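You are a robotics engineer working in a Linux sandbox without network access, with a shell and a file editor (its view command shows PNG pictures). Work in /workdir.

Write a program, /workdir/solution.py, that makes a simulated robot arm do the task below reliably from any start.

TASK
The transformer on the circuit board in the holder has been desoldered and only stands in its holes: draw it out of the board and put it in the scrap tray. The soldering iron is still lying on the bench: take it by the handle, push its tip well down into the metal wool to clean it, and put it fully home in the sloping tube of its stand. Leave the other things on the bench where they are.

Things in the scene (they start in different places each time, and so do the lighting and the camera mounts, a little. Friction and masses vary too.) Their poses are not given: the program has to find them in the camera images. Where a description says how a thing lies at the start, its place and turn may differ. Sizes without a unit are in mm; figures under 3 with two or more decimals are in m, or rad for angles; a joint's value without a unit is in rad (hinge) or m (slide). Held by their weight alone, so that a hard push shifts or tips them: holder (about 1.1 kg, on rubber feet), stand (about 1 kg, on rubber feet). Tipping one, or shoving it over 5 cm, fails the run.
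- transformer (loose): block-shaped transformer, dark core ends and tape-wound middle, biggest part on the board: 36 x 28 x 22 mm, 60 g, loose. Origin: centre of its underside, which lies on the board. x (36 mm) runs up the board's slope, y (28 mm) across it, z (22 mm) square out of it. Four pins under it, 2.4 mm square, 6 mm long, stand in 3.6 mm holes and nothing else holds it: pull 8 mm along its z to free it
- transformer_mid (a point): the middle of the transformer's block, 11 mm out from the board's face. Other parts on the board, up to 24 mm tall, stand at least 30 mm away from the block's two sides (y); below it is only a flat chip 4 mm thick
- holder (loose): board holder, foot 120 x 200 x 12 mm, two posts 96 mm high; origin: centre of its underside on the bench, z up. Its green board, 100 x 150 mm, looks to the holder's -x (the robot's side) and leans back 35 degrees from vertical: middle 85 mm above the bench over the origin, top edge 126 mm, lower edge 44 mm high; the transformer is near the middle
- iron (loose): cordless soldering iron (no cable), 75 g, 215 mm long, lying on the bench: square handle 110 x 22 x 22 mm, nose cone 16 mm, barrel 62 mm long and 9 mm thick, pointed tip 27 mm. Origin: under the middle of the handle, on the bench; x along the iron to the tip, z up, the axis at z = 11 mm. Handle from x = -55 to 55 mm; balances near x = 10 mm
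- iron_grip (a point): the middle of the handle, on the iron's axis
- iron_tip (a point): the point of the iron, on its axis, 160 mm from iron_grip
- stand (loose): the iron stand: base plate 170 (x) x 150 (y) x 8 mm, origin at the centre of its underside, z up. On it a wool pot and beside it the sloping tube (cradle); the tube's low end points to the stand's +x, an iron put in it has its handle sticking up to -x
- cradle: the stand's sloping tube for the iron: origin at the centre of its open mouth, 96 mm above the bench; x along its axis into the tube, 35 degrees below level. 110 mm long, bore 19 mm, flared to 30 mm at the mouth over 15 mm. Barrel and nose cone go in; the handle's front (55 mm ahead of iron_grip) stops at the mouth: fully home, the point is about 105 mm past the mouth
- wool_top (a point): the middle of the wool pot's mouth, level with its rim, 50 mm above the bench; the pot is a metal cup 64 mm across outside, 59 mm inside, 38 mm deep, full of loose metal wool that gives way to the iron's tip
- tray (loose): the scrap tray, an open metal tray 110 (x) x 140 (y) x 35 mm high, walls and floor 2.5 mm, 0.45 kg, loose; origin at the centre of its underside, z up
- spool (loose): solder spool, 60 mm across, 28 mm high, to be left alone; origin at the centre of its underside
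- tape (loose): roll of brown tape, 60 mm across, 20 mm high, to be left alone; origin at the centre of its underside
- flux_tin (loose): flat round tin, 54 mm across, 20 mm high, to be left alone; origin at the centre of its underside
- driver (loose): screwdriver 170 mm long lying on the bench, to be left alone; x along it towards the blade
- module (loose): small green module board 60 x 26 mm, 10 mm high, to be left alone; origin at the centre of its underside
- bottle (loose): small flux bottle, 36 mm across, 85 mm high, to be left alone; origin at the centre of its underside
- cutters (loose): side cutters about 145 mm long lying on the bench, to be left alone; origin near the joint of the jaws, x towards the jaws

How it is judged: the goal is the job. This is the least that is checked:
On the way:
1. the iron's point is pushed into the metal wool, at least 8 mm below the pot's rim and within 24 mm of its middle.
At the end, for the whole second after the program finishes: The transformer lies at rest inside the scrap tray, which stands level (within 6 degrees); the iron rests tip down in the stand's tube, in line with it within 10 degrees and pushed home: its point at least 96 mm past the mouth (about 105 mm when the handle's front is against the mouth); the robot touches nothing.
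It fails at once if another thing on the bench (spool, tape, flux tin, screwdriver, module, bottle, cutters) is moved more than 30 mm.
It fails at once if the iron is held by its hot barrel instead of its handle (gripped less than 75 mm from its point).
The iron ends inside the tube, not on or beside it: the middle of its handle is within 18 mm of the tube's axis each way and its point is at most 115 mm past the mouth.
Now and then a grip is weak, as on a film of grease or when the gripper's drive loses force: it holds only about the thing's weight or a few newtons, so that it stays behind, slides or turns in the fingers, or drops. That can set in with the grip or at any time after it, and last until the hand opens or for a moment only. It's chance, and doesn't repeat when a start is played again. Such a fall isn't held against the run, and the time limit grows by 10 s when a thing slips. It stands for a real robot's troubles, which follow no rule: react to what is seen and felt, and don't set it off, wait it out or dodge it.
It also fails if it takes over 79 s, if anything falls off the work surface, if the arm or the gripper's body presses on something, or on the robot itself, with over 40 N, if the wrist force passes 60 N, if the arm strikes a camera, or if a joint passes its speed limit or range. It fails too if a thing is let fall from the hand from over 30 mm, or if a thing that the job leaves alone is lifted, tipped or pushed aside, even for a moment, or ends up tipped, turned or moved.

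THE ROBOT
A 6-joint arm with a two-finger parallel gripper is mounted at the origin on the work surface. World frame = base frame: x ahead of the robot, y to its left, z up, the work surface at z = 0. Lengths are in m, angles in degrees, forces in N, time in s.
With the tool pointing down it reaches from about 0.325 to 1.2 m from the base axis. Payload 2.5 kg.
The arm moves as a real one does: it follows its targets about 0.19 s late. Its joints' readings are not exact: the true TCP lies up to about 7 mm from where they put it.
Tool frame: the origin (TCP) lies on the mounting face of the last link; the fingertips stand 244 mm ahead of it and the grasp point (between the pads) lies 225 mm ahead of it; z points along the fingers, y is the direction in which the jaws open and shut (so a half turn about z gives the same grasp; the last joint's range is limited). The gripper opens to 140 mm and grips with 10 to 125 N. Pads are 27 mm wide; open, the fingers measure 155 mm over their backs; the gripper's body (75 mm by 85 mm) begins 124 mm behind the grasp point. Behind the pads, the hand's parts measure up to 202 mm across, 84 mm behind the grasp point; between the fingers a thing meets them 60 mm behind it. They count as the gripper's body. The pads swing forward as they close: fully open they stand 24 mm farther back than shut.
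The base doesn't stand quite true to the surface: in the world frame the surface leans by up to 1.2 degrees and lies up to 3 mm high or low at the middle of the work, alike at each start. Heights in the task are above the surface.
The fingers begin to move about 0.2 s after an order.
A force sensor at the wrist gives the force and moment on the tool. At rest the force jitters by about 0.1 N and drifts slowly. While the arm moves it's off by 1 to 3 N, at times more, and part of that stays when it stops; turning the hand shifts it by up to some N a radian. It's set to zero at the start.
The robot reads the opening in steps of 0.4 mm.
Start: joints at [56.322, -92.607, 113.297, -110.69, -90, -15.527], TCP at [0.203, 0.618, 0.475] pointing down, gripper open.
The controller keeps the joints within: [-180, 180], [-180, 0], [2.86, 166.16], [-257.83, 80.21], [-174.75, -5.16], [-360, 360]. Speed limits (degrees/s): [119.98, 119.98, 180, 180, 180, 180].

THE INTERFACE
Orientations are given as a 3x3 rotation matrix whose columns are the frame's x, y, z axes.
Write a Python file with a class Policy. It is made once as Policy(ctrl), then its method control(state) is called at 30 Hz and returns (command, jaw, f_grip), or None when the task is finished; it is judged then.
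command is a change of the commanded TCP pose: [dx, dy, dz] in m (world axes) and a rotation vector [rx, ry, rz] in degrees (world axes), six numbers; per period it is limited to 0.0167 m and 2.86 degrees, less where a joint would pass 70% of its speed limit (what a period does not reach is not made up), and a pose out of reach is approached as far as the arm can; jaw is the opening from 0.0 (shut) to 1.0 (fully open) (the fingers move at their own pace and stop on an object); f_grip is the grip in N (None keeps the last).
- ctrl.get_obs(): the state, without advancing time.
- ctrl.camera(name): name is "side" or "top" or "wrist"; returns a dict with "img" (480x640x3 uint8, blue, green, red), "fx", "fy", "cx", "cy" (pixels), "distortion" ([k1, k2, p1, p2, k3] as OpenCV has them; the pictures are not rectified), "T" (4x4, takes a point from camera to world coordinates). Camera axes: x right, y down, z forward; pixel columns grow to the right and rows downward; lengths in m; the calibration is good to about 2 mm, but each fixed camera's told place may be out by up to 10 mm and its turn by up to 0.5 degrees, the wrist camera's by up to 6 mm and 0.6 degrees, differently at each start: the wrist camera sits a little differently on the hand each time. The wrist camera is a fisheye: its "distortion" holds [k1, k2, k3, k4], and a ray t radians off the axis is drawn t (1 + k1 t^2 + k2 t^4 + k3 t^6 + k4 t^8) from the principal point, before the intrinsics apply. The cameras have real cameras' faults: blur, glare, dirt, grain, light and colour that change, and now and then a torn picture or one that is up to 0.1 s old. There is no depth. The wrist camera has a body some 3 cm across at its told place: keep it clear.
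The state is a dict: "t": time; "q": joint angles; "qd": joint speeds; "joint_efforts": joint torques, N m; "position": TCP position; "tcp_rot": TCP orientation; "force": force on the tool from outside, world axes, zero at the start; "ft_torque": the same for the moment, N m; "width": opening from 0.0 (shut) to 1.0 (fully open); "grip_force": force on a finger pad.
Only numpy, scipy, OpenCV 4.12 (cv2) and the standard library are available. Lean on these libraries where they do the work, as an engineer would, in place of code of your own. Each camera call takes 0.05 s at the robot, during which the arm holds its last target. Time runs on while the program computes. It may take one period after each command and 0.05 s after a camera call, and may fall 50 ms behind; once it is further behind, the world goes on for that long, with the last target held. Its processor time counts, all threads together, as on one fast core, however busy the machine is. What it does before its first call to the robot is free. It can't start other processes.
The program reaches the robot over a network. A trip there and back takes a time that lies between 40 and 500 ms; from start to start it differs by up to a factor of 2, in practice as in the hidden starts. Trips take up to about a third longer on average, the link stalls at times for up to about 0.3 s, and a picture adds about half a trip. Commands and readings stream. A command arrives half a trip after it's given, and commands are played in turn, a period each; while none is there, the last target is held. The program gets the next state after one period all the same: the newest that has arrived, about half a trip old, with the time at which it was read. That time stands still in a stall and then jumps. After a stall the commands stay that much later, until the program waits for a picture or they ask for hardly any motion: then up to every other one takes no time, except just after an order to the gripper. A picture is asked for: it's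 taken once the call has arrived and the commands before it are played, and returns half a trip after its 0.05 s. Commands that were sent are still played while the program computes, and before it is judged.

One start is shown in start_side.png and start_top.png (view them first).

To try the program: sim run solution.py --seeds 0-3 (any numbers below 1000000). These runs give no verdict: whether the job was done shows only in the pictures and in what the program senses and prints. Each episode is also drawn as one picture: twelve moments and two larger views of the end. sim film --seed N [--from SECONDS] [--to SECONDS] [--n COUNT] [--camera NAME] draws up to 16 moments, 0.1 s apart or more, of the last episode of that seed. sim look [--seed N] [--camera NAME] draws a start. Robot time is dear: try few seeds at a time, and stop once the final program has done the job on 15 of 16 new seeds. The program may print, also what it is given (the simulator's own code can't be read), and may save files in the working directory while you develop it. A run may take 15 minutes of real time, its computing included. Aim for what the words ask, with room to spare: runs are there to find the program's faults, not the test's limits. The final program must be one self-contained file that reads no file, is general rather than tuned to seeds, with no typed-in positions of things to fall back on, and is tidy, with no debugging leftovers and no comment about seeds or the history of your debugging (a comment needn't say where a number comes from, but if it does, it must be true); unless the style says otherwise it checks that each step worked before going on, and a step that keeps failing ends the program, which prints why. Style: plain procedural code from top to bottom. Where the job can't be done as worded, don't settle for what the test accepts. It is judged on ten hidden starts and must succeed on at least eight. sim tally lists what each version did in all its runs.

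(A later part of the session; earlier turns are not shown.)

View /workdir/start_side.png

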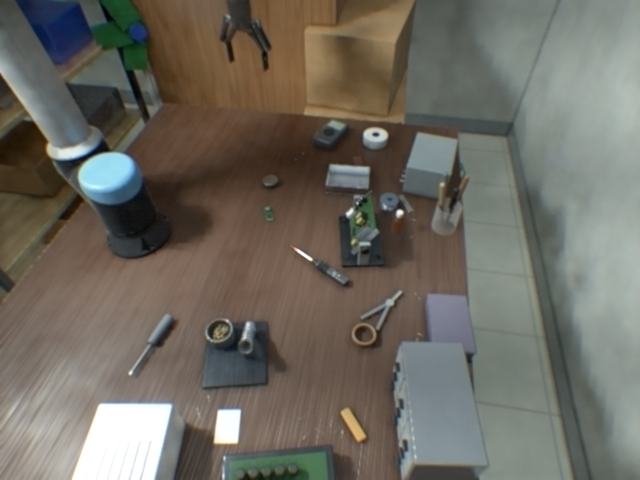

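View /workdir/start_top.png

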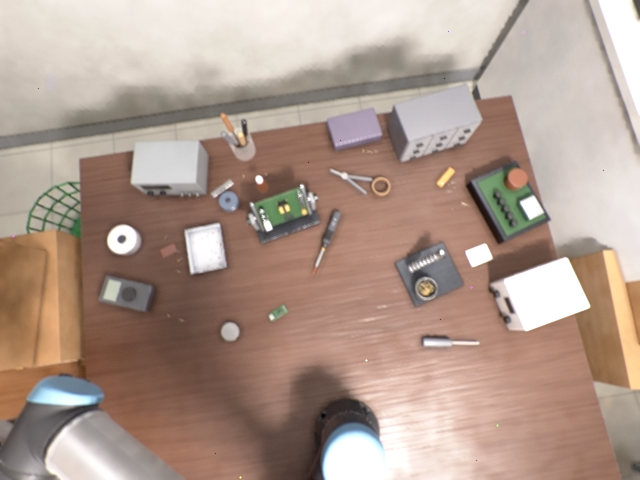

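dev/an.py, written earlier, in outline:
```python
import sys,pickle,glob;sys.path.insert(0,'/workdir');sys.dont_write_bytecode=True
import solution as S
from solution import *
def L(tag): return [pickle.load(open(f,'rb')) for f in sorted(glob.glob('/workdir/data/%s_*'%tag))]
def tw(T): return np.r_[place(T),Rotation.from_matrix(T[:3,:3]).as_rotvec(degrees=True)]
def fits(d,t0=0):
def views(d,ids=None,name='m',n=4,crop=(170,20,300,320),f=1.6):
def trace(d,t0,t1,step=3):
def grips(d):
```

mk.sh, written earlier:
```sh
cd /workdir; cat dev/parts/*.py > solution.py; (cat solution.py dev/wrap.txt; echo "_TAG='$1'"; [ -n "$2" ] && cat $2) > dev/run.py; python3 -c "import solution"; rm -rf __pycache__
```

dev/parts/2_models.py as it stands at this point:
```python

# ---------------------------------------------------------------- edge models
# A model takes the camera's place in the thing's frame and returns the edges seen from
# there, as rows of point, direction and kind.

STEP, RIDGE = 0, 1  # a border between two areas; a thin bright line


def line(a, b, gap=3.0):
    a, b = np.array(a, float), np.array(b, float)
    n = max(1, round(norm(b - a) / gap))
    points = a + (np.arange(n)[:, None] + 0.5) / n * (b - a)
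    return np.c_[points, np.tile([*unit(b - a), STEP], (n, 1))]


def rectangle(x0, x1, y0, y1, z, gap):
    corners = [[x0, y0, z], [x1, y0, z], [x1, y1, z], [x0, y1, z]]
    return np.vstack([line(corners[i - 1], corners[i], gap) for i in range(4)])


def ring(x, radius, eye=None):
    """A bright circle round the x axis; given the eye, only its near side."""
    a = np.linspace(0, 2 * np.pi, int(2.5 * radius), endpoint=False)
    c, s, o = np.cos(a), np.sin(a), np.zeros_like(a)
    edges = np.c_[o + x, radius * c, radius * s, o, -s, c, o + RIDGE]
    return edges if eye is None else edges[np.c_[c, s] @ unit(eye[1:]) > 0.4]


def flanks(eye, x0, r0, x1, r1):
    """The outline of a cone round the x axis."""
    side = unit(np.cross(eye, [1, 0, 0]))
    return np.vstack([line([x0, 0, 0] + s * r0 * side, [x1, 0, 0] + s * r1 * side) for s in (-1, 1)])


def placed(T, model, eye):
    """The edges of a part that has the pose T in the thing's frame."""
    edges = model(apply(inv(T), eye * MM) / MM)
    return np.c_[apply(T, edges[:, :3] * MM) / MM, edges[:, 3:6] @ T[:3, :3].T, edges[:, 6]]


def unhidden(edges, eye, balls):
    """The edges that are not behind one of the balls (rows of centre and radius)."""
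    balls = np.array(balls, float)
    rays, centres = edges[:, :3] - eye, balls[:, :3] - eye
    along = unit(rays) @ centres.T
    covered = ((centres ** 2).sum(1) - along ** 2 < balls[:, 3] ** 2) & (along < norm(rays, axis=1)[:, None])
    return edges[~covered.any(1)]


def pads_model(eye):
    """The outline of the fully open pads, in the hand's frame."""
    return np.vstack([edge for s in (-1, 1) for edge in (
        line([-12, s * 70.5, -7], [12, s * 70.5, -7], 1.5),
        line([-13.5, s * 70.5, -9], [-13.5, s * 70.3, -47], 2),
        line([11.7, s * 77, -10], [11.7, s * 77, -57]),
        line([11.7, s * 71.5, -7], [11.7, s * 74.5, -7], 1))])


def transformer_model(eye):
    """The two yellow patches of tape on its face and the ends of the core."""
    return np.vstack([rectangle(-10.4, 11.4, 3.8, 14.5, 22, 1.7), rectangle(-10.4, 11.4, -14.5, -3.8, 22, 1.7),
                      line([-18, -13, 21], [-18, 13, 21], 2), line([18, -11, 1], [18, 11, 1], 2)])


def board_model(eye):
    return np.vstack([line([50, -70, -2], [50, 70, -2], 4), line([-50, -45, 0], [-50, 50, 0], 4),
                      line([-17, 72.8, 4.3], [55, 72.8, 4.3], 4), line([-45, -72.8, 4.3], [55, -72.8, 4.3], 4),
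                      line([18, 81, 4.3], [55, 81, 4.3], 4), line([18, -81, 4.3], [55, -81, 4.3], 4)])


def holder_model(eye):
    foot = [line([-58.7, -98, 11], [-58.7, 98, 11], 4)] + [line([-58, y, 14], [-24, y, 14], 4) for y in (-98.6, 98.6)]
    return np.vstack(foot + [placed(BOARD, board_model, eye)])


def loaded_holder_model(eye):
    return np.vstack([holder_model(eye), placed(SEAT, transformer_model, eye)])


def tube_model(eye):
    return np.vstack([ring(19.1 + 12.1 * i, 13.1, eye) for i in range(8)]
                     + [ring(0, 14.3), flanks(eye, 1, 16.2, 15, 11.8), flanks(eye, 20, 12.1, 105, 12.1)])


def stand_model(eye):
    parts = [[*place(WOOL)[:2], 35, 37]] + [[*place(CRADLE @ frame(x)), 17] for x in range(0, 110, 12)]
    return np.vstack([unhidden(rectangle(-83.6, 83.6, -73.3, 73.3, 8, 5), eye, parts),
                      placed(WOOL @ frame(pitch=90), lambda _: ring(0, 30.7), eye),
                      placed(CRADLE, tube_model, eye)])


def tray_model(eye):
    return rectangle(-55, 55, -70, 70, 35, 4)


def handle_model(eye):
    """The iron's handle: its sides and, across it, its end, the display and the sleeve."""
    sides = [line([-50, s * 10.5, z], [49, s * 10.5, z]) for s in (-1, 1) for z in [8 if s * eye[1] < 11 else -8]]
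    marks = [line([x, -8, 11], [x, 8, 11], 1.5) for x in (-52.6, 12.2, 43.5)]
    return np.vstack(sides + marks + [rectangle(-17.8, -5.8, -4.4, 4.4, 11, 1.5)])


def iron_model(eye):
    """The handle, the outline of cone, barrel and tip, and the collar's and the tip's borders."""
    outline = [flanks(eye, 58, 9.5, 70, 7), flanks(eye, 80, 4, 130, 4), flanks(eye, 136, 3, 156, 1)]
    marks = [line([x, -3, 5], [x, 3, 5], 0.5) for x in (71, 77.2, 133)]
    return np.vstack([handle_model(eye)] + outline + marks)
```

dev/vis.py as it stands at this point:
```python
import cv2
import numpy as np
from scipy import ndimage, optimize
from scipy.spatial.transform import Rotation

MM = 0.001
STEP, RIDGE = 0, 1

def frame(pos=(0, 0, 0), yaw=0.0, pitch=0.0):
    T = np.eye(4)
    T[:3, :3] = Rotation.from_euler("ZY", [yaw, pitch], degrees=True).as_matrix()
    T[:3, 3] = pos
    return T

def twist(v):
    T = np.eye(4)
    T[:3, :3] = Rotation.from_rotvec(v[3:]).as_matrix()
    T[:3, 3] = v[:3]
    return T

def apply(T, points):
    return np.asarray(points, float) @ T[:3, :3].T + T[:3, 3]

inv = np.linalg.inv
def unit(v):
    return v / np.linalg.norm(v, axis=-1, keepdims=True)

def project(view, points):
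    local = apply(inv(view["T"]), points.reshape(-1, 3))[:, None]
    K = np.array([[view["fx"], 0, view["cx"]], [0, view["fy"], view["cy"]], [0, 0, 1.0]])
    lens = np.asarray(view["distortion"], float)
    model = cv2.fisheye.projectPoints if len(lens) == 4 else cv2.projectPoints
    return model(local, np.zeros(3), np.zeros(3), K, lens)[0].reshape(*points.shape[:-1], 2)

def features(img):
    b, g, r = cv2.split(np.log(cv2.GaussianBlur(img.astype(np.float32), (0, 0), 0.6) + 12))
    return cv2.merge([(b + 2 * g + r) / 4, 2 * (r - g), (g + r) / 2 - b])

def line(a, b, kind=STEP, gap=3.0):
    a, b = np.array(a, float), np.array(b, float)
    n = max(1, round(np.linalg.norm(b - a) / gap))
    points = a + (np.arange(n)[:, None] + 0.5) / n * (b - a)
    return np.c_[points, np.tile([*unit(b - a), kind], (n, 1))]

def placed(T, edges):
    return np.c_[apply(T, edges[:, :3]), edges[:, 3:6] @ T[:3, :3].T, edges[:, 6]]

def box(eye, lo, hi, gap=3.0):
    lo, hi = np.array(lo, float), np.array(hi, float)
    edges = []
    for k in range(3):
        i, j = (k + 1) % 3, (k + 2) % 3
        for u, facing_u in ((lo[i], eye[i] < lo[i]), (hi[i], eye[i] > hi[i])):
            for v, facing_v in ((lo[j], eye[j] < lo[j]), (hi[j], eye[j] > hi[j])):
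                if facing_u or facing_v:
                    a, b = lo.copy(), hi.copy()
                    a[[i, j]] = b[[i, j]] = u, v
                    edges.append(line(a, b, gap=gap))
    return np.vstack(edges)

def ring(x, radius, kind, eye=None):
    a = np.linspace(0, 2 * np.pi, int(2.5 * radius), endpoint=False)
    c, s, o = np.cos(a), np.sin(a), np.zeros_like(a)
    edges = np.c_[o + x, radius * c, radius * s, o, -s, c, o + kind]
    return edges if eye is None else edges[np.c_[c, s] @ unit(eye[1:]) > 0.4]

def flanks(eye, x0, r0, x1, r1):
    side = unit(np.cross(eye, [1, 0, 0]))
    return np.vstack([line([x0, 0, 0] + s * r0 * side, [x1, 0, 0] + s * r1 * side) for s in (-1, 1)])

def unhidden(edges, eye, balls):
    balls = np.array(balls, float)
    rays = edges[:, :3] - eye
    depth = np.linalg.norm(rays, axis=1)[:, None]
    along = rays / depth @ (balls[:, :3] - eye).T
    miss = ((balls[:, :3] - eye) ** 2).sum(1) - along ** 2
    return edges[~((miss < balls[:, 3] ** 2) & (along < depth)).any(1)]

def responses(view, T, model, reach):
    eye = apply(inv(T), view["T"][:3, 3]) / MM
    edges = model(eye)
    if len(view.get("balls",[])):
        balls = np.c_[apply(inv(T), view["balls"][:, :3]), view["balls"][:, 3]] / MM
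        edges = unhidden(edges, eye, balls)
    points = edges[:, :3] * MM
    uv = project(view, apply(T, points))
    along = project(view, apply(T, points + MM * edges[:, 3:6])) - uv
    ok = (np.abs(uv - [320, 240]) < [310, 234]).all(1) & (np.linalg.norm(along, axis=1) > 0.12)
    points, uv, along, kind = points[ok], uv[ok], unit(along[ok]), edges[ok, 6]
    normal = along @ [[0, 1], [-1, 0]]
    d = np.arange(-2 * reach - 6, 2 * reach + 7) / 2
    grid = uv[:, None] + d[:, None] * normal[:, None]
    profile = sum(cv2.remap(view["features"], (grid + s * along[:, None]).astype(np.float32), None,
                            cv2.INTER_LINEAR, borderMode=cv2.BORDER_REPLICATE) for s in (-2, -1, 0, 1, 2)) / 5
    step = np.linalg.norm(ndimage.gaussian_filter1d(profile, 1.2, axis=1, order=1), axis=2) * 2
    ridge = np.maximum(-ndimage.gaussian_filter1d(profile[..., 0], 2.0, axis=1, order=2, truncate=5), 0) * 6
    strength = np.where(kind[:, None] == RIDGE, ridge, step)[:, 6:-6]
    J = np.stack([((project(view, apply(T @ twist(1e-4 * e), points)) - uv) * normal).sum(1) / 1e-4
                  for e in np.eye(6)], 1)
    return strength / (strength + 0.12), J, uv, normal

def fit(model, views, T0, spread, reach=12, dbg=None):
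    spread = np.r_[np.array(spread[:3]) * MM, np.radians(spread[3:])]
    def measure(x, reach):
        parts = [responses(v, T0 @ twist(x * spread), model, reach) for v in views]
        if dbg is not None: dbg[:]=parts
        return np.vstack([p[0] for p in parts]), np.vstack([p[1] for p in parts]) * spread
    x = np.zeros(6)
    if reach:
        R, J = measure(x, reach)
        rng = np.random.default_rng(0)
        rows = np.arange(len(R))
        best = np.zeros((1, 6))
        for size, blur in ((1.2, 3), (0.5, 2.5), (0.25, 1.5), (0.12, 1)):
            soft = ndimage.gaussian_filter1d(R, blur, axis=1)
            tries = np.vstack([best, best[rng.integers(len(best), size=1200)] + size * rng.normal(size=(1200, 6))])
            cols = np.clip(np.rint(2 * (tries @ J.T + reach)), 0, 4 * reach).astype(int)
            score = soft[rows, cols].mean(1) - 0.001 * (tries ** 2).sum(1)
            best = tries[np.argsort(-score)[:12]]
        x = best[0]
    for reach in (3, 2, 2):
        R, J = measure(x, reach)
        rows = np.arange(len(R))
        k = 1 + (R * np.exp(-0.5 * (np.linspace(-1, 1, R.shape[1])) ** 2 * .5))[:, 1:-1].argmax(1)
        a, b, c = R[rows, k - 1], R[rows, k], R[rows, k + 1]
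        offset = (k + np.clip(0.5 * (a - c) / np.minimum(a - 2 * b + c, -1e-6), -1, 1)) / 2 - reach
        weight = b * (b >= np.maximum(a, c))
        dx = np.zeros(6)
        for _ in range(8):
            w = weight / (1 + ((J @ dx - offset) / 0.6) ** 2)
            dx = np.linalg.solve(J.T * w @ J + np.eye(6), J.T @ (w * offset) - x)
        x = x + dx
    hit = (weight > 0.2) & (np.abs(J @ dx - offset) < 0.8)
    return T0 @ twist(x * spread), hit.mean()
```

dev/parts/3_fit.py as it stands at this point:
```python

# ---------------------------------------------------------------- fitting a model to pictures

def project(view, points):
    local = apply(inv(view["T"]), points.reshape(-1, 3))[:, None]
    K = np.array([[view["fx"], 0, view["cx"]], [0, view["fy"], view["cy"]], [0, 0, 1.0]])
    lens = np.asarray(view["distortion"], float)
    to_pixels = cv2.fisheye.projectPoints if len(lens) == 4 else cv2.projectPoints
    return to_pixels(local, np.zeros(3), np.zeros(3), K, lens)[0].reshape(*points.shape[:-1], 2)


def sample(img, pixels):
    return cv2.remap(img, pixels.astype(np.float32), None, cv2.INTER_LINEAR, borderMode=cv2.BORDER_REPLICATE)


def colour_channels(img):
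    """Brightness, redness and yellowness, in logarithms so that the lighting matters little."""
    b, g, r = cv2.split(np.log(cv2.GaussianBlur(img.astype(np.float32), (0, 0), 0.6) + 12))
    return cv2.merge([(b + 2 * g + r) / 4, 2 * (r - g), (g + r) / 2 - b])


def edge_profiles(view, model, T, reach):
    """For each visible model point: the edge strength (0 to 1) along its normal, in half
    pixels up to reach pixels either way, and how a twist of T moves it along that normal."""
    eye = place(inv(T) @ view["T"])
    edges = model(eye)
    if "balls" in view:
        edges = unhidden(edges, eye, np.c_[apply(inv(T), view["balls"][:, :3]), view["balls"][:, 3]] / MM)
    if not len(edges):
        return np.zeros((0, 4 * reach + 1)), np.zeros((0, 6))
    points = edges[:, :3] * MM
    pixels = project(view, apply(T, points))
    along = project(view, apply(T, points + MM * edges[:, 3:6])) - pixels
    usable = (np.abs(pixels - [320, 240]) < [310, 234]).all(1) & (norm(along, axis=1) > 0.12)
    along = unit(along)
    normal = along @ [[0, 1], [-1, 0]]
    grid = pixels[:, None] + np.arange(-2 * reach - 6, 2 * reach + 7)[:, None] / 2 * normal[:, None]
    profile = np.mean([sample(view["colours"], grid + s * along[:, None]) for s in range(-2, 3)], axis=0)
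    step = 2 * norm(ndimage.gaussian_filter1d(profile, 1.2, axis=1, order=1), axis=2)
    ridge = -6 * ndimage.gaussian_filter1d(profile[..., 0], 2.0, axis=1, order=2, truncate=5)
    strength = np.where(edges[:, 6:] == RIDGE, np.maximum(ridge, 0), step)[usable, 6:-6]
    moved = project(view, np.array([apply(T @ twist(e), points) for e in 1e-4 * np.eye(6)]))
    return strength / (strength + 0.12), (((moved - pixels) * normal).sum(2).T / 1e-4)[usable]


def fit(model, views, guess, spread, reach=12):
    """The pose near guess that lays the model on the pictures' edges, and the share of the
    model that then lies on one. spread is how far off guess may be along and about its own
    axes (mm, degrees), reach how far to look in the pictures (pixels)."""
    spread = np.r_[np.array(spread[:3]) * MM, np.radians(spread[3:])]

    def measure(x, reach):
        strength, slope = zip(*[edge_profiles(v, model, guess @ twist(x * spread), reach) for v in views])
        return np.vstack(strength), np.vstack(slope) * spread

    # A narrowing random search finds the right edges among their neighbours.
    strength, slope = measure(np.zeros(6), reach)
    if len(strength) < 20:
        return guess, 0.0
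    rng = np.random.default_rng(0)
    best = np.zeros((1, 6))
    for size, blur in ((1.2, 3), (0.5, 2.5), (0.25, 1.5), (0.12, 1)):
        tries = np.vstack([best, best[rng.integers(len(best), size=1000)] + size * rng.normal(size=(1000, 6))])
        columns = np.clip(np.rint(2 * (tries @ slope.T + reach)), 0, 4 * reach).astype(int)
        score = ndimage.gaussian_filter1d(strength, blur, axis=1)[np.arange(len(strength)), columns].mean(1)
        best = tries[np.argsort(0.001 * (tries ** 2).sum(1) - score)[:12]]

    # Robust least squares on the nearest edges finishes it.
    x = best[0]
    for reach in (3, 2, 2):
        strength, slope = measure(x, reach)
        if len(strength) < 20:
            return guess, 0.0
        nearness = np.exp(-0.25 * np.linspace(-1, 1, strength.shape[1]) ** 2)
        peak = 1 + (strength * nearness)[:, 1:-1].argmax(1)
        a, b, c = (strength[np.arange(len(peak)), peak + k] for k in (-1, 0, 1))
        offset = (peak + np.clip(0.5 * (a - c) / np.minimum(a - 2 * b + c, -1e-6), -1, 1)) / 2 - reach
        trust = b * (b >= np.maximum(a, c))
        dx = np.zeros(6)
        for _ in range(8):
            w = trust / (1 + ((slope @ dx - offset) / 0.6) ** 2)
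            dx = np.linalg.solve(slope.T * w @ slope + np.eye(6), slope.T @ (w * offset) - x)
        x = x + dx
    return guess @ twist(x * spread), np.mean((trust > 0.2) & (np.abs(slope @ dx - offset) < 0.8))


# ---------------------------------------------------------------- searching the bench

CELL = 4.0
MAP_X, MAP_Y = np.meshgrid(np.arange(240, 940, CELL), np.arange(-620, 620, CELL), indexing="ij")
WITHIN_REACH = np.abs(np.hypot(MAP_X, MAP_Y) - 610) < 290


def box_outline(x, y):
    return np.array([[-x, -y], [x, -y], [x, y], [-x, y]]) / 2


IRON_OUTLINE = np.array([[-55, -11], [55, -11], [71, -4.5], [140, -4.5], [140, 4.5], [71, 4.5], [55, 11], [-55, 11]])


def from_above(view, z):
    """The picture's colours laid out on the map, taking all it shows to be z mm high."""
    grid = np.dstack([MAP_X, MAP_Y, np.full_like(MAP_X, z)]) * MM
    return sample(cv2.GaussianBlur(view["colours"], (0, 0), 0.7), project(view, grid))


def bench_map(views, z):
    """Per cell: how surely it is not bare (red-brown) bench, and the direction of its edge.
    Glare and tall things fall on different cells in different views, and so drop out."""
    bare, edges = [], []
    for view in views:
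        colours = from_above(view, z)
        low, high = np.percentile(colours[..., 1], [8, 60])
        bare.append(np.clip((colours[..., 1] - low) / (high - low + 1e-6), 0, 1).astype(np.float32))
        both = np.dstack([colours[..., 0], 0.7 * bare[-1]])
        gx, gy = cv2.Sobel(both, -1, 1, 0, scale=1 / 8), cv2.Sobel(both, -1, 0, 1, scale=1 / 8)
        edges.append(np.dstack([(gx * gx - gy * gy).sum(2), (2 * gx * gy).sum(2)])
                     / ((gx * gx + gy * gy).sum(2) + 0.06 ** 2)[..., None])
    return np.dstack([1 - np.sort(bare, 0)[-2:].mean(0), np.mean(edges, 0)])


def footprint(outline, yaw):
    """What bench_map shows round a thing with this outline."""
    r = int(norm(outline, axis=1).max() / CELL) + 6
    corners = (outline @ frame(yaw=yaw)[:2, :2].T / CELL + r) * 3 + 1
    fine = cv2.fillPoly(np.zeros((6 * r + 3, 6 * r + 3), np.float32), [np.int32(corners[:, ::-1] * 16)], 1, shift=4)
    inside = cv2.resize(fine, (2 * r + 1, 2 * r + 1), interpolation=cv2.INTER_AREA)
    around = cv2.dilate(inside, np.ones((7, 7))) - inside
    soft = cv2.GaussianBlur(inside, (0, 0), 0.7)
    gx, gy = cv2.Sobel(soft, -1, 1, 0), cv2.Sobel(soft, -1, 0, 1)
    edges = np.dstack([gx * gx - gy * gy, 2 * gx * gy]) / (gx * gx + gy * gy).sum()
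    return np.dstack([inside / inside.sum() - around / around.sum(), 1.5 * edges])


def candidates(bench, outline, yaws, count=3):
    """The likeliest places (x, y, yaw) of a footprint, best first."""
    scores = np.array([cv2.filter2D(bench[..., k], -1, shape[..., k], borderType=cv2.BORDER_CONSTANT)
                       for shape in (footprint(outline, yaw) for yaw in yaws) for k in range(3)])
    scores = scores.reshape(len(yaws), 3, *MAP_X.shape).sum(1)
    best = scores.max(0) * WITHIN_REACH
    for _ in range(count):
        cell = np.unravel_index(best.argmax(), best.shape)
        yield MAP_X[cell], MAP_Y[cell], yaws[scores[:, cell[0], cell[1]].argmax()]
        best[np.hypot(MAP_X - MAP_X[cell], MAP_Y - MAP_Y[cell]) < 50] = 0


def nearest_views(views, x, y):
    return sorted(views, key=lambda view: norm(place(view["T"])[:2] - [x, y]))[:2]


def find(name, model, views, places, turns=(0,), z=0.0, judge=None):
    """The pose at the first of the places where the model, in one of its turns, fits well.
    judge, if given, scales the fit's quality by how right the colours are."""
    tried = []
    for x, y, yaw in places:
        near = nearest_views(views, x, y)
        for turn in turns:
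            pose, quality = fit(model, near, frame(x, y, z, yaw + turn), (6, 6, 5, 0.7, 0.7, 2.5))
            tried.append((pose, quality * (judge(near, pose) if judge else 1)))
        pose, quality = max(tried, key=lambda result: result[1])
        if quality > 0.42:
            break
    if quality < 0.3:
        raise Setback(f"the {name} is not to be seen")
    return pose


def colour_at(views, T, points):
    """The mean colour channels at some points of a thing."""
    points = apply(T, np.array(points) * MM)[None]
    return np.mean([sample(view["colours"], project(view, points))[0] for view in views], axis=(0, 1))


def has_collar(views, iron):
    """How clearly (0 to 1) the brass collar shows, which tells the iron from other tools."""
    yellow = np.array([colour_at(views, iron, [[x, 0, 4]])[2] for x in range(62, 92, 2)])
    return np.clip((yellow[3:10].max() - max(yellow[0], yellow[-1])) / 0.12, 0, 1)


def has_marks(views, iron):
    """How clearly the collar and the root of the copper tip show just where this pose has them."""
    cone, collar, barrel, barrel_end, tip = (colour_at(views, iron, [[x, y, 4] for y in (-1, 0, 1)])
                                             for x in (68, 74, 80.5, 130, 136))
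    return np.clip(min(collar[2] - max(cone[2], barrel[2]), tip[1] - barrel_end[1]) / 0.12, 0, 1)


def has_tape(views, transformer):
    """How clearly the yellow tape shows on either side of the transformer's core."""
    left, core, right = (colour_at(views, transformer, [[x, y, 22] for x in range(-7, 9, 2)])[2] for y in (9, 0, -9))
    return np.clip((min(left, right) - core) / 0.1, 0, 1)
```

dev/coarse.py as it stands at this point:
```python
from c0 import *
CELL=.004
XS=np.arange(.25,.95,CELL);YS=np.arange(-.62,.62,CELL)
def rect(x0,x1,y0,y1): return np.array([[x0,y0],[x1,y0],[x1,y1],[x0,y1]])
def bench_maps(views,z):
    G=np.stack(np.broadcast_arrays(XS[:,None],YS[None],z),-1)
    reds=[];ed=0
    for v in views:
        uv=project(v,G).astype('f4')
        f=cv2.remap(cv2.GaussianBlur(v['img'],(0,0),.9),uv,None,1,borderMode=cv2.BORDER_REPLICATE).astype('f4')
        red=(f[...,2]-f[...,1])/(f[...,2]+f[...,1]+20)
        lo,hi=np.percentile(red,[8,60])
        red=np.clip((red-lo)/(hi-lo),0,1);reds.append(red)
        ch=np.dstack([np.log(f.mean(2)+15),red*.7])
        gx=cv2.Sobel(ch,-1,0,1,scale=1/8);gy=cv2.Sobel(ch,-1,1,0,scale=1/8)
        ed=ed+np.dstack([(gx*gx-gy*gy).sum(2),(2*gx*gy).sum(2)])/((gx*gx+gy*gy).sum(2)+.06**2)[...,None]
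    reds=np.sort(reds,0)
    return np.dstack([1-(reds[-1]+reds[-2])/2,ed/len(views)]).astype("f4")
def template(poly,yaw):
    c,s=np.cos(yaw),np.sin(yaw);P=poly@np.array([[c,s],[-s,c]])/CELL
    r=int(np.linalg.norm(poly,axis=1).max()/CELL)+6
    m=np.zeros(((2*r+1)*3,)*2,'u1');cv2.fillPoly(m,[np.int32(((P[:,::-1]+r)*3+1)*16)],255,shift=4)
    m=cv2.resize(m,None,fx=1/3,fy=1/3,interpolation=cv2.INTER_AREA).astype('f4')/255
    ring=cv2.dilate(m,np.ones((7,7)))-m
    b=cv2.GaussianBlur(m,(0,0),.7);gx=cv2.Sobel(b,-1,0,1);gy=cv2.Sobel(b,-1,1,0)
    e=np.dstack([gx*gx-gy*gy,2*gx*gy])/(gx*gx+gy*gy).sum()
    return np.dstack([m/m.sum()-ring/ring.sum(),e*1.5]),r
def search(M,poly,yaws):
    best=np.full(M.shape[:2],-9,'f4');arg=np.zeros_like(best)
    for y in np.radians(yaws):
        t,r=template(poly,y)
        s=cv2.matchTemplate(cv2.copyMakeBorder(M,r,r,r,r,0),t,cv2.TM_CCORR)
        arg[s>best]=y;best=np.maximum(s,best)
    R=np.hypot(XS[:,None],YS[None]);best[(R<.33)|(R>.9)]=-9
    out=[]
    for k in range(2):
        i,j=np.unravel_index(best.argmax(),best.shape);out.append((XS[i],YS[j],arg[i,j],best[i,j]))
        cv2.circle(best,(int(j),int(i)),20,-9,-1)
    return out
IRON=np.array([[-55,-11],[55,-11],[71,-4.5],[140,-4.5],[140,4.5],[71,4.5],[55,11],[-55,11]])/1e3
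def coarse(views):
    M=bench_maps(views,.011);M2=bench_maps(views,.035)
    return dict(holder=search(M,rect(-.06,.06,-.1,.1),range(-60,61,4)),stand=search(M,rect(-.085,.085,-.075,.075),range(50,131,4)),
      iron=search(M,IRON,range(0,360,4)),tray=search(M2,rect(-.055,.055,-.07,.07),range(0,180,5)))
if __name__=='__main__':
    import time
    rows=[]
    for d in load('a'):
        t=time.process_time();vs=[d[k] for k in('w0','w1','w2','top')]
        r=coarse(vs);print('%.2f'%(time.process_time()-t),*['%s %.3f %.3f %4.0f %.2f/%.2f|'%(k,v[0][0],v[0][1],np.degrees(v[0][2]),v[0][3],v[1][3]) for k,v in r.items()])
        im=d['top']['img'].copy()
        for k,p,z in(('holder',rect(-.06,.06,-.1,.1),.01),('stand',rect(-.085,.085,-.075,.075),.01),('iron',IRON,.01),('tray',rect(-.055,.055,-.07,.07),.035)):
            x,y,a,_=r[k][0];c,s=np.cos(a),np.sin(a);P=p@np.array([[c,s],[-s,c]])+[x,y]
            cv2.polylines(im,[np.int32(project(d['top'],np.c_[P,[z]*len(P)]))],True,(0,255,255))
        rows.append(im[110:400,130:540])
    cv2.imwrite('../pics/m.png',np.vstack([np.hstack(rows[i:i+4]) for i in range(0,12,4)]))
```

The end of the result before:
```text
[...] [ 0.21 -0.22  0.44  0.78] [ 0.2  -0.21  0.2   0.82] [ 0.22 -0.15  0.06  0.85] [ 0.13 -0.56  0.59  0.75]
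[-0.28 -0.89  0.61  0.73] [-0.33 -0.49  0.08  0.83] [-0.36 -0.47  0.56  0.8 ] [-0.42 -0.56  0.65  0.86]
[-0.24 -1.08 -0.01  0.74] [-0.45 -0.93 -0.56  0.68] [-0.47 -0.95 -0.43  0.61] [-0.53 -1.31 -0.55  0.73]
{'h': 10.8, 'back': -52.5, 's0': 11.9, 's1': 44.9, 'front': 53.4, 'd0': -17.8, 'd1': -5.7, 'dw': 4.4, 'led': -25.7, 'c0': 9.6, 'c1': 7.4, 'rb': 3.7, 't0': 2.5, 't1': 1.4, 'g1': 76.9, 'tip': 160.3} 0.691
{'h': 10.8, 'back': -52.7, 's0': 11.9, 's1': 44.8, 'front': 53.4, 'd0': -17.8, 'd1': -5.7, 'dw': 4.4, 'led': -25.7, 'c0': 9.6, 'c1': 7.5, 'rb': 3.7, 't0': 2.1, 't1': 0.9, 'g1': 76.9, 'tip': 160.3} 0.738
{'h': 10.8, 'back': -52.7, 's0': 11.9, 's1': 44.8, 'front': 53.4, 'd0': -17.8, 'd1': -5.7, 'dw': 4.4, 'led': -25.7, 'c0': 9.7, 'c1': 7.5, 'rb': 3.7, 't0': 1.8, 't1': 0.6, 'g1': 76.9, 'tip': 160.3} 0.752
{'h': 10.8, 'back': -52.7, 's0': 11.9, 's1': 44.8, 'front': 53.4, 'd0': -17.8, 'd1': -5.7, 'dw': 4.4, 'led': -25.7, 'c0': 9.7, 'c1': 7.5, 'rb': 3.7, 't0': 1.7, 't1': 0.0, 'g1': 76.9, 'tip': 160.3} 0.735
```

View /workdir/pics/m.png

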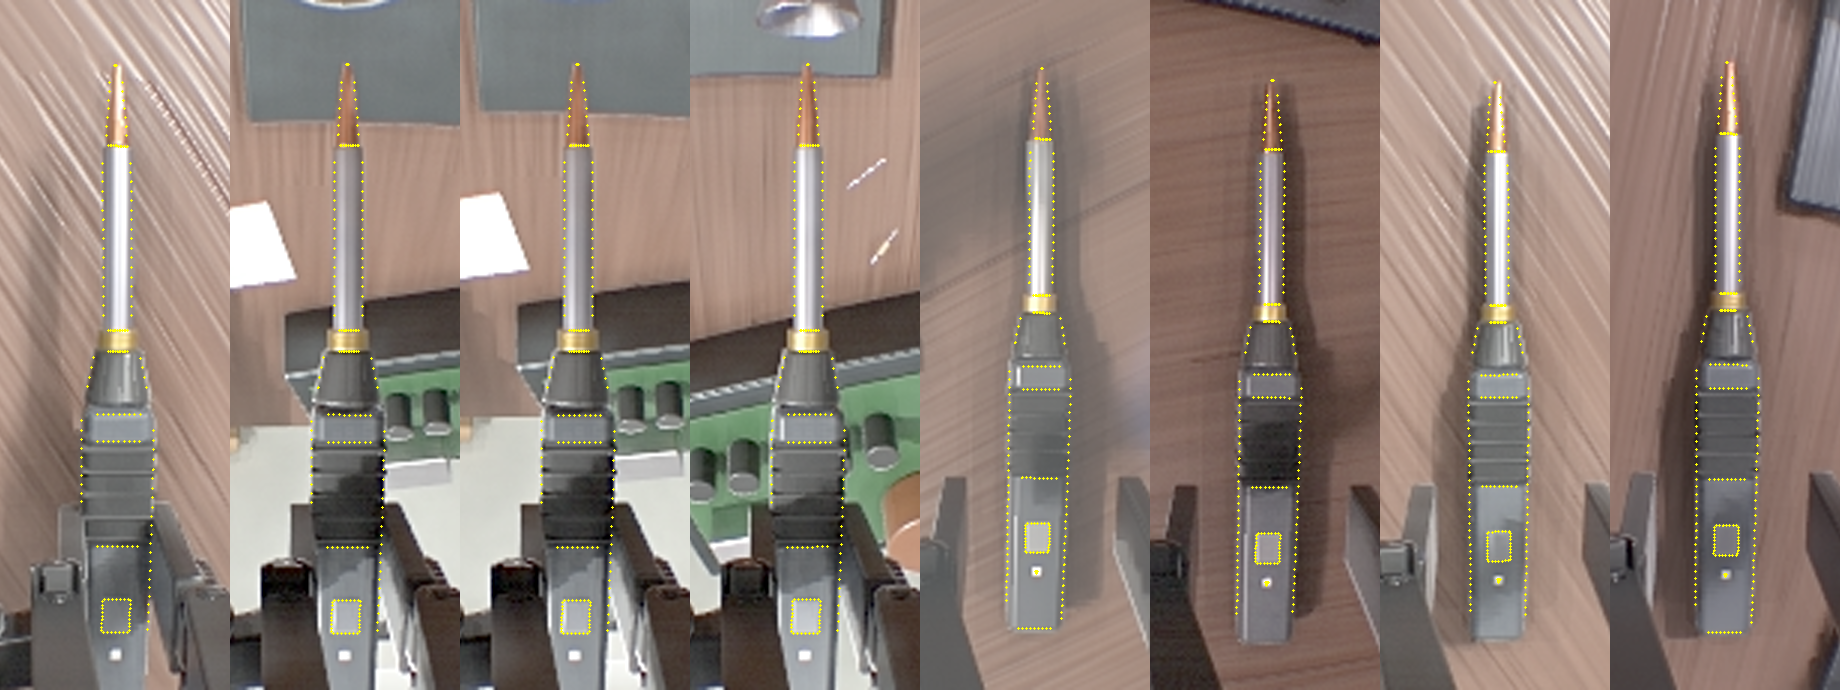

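```bash
cd /workdir/dev; python3 - <<'E'
p='parts/2_models.py';s=open(p).read()
s=s[:s.index('def handle_model')]+'''def handle_model(eye):
    """The iron's handle: its sides and, on it, its ends, the sleeve, the display and the lamp."""
    sides = [line([-50, s * 10.7, z], [49, s * 10.7, z]) for s in (-1, 1) for z in [8 if s * eye[1] < 11 else -8]]
    marks = [line([x, -7, 11], [x, 7, 11], 1.5) for x in (-52.7, 11.8, 44.7, 53.2)]
    lamp = line([-25.7, -0.6, 11], [-25.7, 0.6, 11], 0.15, RIDGE)
    return np.vstack(sides + marks + [rectangle(-17.9, -5.9, -4.4, 4.4, 11, 1.3), lamp])


def iron_model(eye):
    """The handle, the outline of cone, barrel and tip, the borders between them, and the point."""
    outline = [flanks(eye, 58, 9.5, 70, 7.2), flanks(eye, 80, 4, 130, 4), flanks(eye, 136, 3.1, 156, 1.5)]
    marks = [line([x, -3, 5], [x, 3, 5], 0.5) for x in (71, 77.1, 133)]
    return np.vstack([handle_model(eye), line([160.3, -0.3, 0], [160.3, 0.3, 0], 0.1)] + outline + marks)

'''
s=s.replace('def line(a, b, gap=3.0):','def line(a, b, gap=3.0, kind=STEP):').replace('[*unit(b - a), STEP]','[*unit(b - a), kind]')
open(p,'w').write(s)
p='parts/3_fit.py';s=open(p).read()
s=s.replace('def footprint(','''def change_map(before, now, z):
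    """Per cell: how much it differs between pictures taken from the same places."""
    changes = []
    for old, new in zip(before, now):
        difference = from_above({**new, "colours": new["colours"] - old["colours"]}, z)
        difference -= cv2.GaussianBlur(np.clip(difference, -0.3, 0.3), (0, 0), 12)
        changes.append(np.minimum(norm(difference * [0.5, 1, 1], axis=2) / 0.3, 1))
    return np.median(changes, 0)


def footprint(''')
open(p,'w').write(s)
E
sh mk.sh e
cat > inj_data.txt <<'E'
import random
_rnd=random.Random(_tm.time_ns());_I=dict(n=0,at=None,left=0)
def _inject(rig,state,out):
    if _I['at'] is not None and len(_D['log'])>=_I['at']: _I['at']=None;_I['left']=14
    if _I['left']>0: _I['left']-=1;return out[0],.3,out[2]
    return out
def _arm(lo,hi):
    k=_rnd.uniform(lo,hi);_I['at']=len(_D['log'])+int(k*30);print('drop after %.1f'%k)
def job(rig):
    yield from survey(rig)
    try:
        yield from draw_out(rig)
        c=_rnd.random()
        if c<.6:
            yield from move(rig,rig.holder@SEAT@frame(z=_rnd.uniform(9,35))@TRANSFORMER_GRASP);_arm(0,0)
            for i in range(25): yield STILL
        else: _arm(.3,1.2)
        yield from lay_in_tray(rig)
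    except Setback as e: print(e)
    yield from move(rig,at_height(rig.hand,200));rig.jaw=1.
    now=yield from survey_pictures(rig)
    m=cv2.blur(change_map(rig.survey,now,14),(7,7))*WITHIN_REACH;c=np.unravel_index(m.argmax(),m.shape);print('at',MAP_X[c],MAP_Y[c],m.max())
    _D['spot']=(MAP_X[c],MAP_Y[c]);_D['tv']=[v['id'] for v in now];rig.jaw=.45
    yield from travel(rig,frame(MAP_X[c],MAP_Y[c],0,heading(rig.holder))@frame(-40,0,130)@DOWN);_D['tv'].append(look(rig)['id'])
    try:
        yield from pick_up_iron(rig)
        _arm(1.2,5.5)
        yield from clean_tip(rig)
    except Setback as e: print(e)
    yield from move(rig,at_height(rig.hand,230));rig.jaw=1.
    now=yield from survey_pictures(rig);_D['iv']=[v['id'] for v in now]
E
sh mk.sh e dev/inj_data.txt; cd ..; sim run dev/run.py --seeds 20-27 | grep -v drawn; cd dev; python3 -c "
from an import *
D=L('e')
for d in D: grips(d)
ims=[]
for d in D:
    v=d['views'][d['tv'][-1]];ims.append(cv2.resize((255*(v['img'][150:290,260:400]/255)**.7).astype('u1'),None,fx=3.4,fy=3.4,interpolation=cv2.INTER_CUBIC))
for d in D:
    v=min([d['views'][i] for i in d['iv']],key=lambda v:norm(place(v['T'])[:2]-place(d['rig']['stand'])[:2]));ims.append(cv2.resize((255*(v['img'][60:340,180:460]/255)**.7).astype('u1'),None,fx=1.7,fy=1.7,interpolation=cv2.INTER_CUBIC))
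cv2.imwrite('../pics/m.png',np.vstack([np.hstack(ims[i:i+4]) for i in range(0,16,4)]))"
```

View /workdir/pics/m.png

```text
seed 20: ran (42.94 s, 1.62 s of it while the program computed)
  peaks (forces smoothed over 0.04 s; joint_speed as a share of its limit): {'wrist_N': 5.06, 'joint_speed': 0.58}
  printed:
    drop after 0.9
    the transformer fell on the way to the tray
    at 560.0 -344.0 0.9910374951646135
    drop after 3.0
    the iron is not in the hand
    survey@0.2 draw_out@5.3 lay_in_tray@12.9 pick_up_iron@23.0 clean_tip@28.4 end@41.4
seed 21: ran (46.18 s, 1.57 s of it while the program computed)
  peaks (forces smoothed over 0.04 s; joint_speed as a share of its limit): {'wrist_N': 5.99, 'joint_speed': 0.53}
  printed:
    drop after 0.5
    the transformer fell on the way to the tray
    at 644.0 -424.0 0.9952470370343494
    drop after 3.7
    the iron is not in the hand
    survey@0.2 draw_out@5.7 lay_in_tray@13.6 pick_up_iron@24.0 clean_tip@30.0 end@44.5
seed 22: ran (42.18 s, 1.64 s of it while the program computed)
  peaks (forces smoothed over 0.04 s; joint_speed as a share of its limit): {'wrist_N': 5.3, 'joint_speed': 0.57}
  printed:
    drop after 0.0
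    the transformer fell on the way to the tray
    at 560.0 36.0 1.0
    drop after 1.3
    the iron in the hand is not where it should be
    survey@0.2 draw_out@5.7 lay_in_tray@15.0 pick_up_iron@25.3 clean_tip@31.3 end@40.5
seed 23: stopped at 27.23 s: the force at the wrist passed 60 N (27.23 s, 1.58 s of it while the program computed)
  peaks (forces smoothed over 0.04 s; joint_speed as a share of its limit): {'wrist_N': 62.67, 'joint_speed': 0.5}
  printed:
    drop after 0.0
    the transformer fell on the way to the tray
    at 580.0 -32.0 0.9771074957208385
seed 24: ran (39.41 s, 1.6 s of it while the program computed)
  peaks (forces smoothed over 0.04 s; joint_speed as a share of its limit): {'wrist_N': 5.13, 'joint_speed': 0.58}
  printed:
    drop after 0.9
    the transformer fell on the way to the tray
    at 620.0 -336.0 0.835336294209054
    drop after 1.8
    the iron in the hand is not where it should be
    survey@0.2 draw_out@5.5 lay_in_tray@13.1 pick_up_iron@23.0 clean_tip@28.3 end@37.8
seed 25: ran (34.23 s, 1.59 s of it while the program computed)
  peaks (forces smoothed over 0.04 s; joint_speed as a share of its limit): {'wrist_N': 4.91, 'joint_speed': 0.6}
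  printed:
    drop after 0.0
    the transformer fell on the way to the tray
    at 492.0 -72.0 0.99739905437915
    the iron is not where it should be
    survey@0.1 draw_out@5.0 lay_in_tray@13.8 pick_up_iron@23.5 end@32.7
seed 26: ran (43.55 s, 1.56 s of it while the program computed)
  peaks (forces smoothed over 0.04 s; joint_speed as a share of its limit): {'wrist_N': 5.64, 'joint_speed': 0.59}
  printed:
    drop after 0.7
    the transformer fell on the way to the tray
    at 644.0 140.0 0.7769097629413643
    drop after 5.1
    the iron is not in the hand
    survey@0.2 draw_out@5.4 lay_in_tray@12.9 pick_up_iron@23.2 clean_tip@28.1 end@41.9
seed 27: ran (45.38 s, 1.52 s of it while the program computed)
  peaks (forces smoothed over 0.04 s; joint_speed as a share of its limit): {'wrist_N': 4.43, 'joint_speed': 0.58}
  printed:
    drop after 0.0
    the transformer fell on the way to the tray
    at 532.0 208.0 0.951705199085083
    drop after 2.6
    the iron is not in the hand
    survey@0.1 draw_out@5.3 lay_in_tray@14.7 pick_up_iron@24.7 clean_tip@31.2 end@43.8
8 run
10.4:w50 g0 10.8:w40 g0 10.8:w34 g0 10.8:w27 g24 13.9:w31 g0 14.0:w39 g0 14.0:w42 g0 14.4:w32 g0 14.5:w24 g0 14.5:w13 g0 14.5:w7 g0 14.6:w1 g0
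10.6:w50 g0 11.0:w40 g0 11.0:w34 g0 11.0:w27 g23 14.1:w28 g9 14.2:w37 g0 14.2:w41 g0 14.6:w32 g0 14.7:w24 g0 14.7:w20 g0 14.7:w9 g0 14.8:w1 g0 27.0:w48 g0 27.4:w38 g0 27.4:w30 g0 27.5:w21 g5 27.5:w21 g20 32.4:w25 g0 32.4:w33 g0 32.4:w40 g0 32.9:w34 g0 32.9:w24 g0 32.9:w15 g0 33.0:w7 g0 33.0:w1 g0
11.1:w50 g0 11.5:w44 g0 11.5:w36 g0 11.6:w28 g4 11.6:w27 g23 14.5:w31 g0 14.6:w39 g0 14.6:w42 g0 15.0:w38 g0 15.0:w32 g0 15.1:w24 g0 15.1:w13 g0 15.1:w5 g0 15.2:w0 g0 28.5:w48 g0 29.0:w38 g0 29.0:w34 g0 29.0:w21 g22 35.0:w27 g0 35.0:w33 g0 35.1:w41 g0 35.5:w30 g0 35.5:w20 g0 35.6:w12 g0 35.6:w3 g0 35.7:w0 g0
11.0:w50 g0 11.4:w42 g0 11.4:w34 g0 11.4:w27 g23 14.6:w29 g0 14.6:w37 g0 14.7:w41 g0 15.1:w26 g0 15.2:w17 g0 15.2:w13 g0 15.2:w3 g0 15.3:w0 g0 29.9:w48 g0 30.2:w44 g0 30.3:w38 g0 30.3:w26 g0 30.3:w21 g21 33.2:w23 g0 33.2:w31 g0 33.3:w39 g0 33.4:w42 g0 34.4:w0 g0
10.7:w50 g0 11.0:w46 g0 11.1:w38 g0 11.1:w30 g0 11.1:w27 g23 14.3:w29 g0 14.4:w37 g0 14.4:w42 g0 14.8:w32 g0 14.9:w22 g0 14.9:w15 g0 14.9:w7 g0 15.0:w1 g0 26.9:w48 g0 27.3:w38 g0 27.3:w28 g0 27.3:w21 g5 27.4:w21 g20 30.8:w27 g0 30.8:w35 g0 30.8:w40 g0 31.7:w0 g0
10.0:w50 g0 10.3:w44 g0 10.3:w36 g0 10.4:w28 g2 10.4:w27 g23 13.3:w31 g0 13.3:w40 g0 13.8:w28 g0 13.8:w20 g0 13.9:w12 g0 13.9:w3 g0 14.0:w0 g0
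10.5:w50 g0 10.8:w40 g0 10.9:w32 g0 10.9:w27 g23 13.9:w29 g0 13.9:w37 g0 14.0:w42 g0 14.4:w32 g0 14.4:w24 g0 14.4:w15 g0 14.5:w5 g0 14.5:w1 g0 26.7:w48 g0 27.1:w40 g0 27.2:w32 g0 27.2:w21 g5 27.2:w21 g20 34.5:w42 g0 35.0:w36 g0 35.1:w28 g0 35.1:w22 g0 35.1:w15 g0 35.2:w7 g0 35.2:w0 g0
10.8:w50 g0 11.1:w46 g0 11.1:w36 g0 11.1:w32 g0 11.2:w27 g23 14.2:w31 g0 14.2:w39 g0 14.3:w42 g0 14.7:w36 g0 14.7:w28 g0 14.8:w20 g0 14.8:w15 g0 14.8:w3 g0 14.9:w0 g0 29.9:w48 g0 30.2:w42 g0 30.2:w34 g0 30.2:w28 g0 30.3:w21 g20 33.5:w21 g9 33.6:w20 g28 34.7:w21 g14 34.7:w28 g0 34.8:w37 g0 34.8:w41 g0 35.2:w38 g0 35.2:w28 g0 35.2:w22 g0 35.3:w12 g0 35.3:w3 g0 35.4:w0 g0
Traceback (most recent call last):
  File "<string>", line 9, in <module>
    v=min([d['views'][i] for i in d['iv']],key=lambda v:norm(place(v['T'])[:2]-place(d['rig']['stand'])[:2]));ims.append(cv2.resize((255*(v['img'][60:340,180:460]/255)**.7).astype('u1'),None,fx=1.7,fy=1.7,interpolation=cv2.INTER_CUBIC))
                                  ~^^^^^^
KeyError: 'iv'
```

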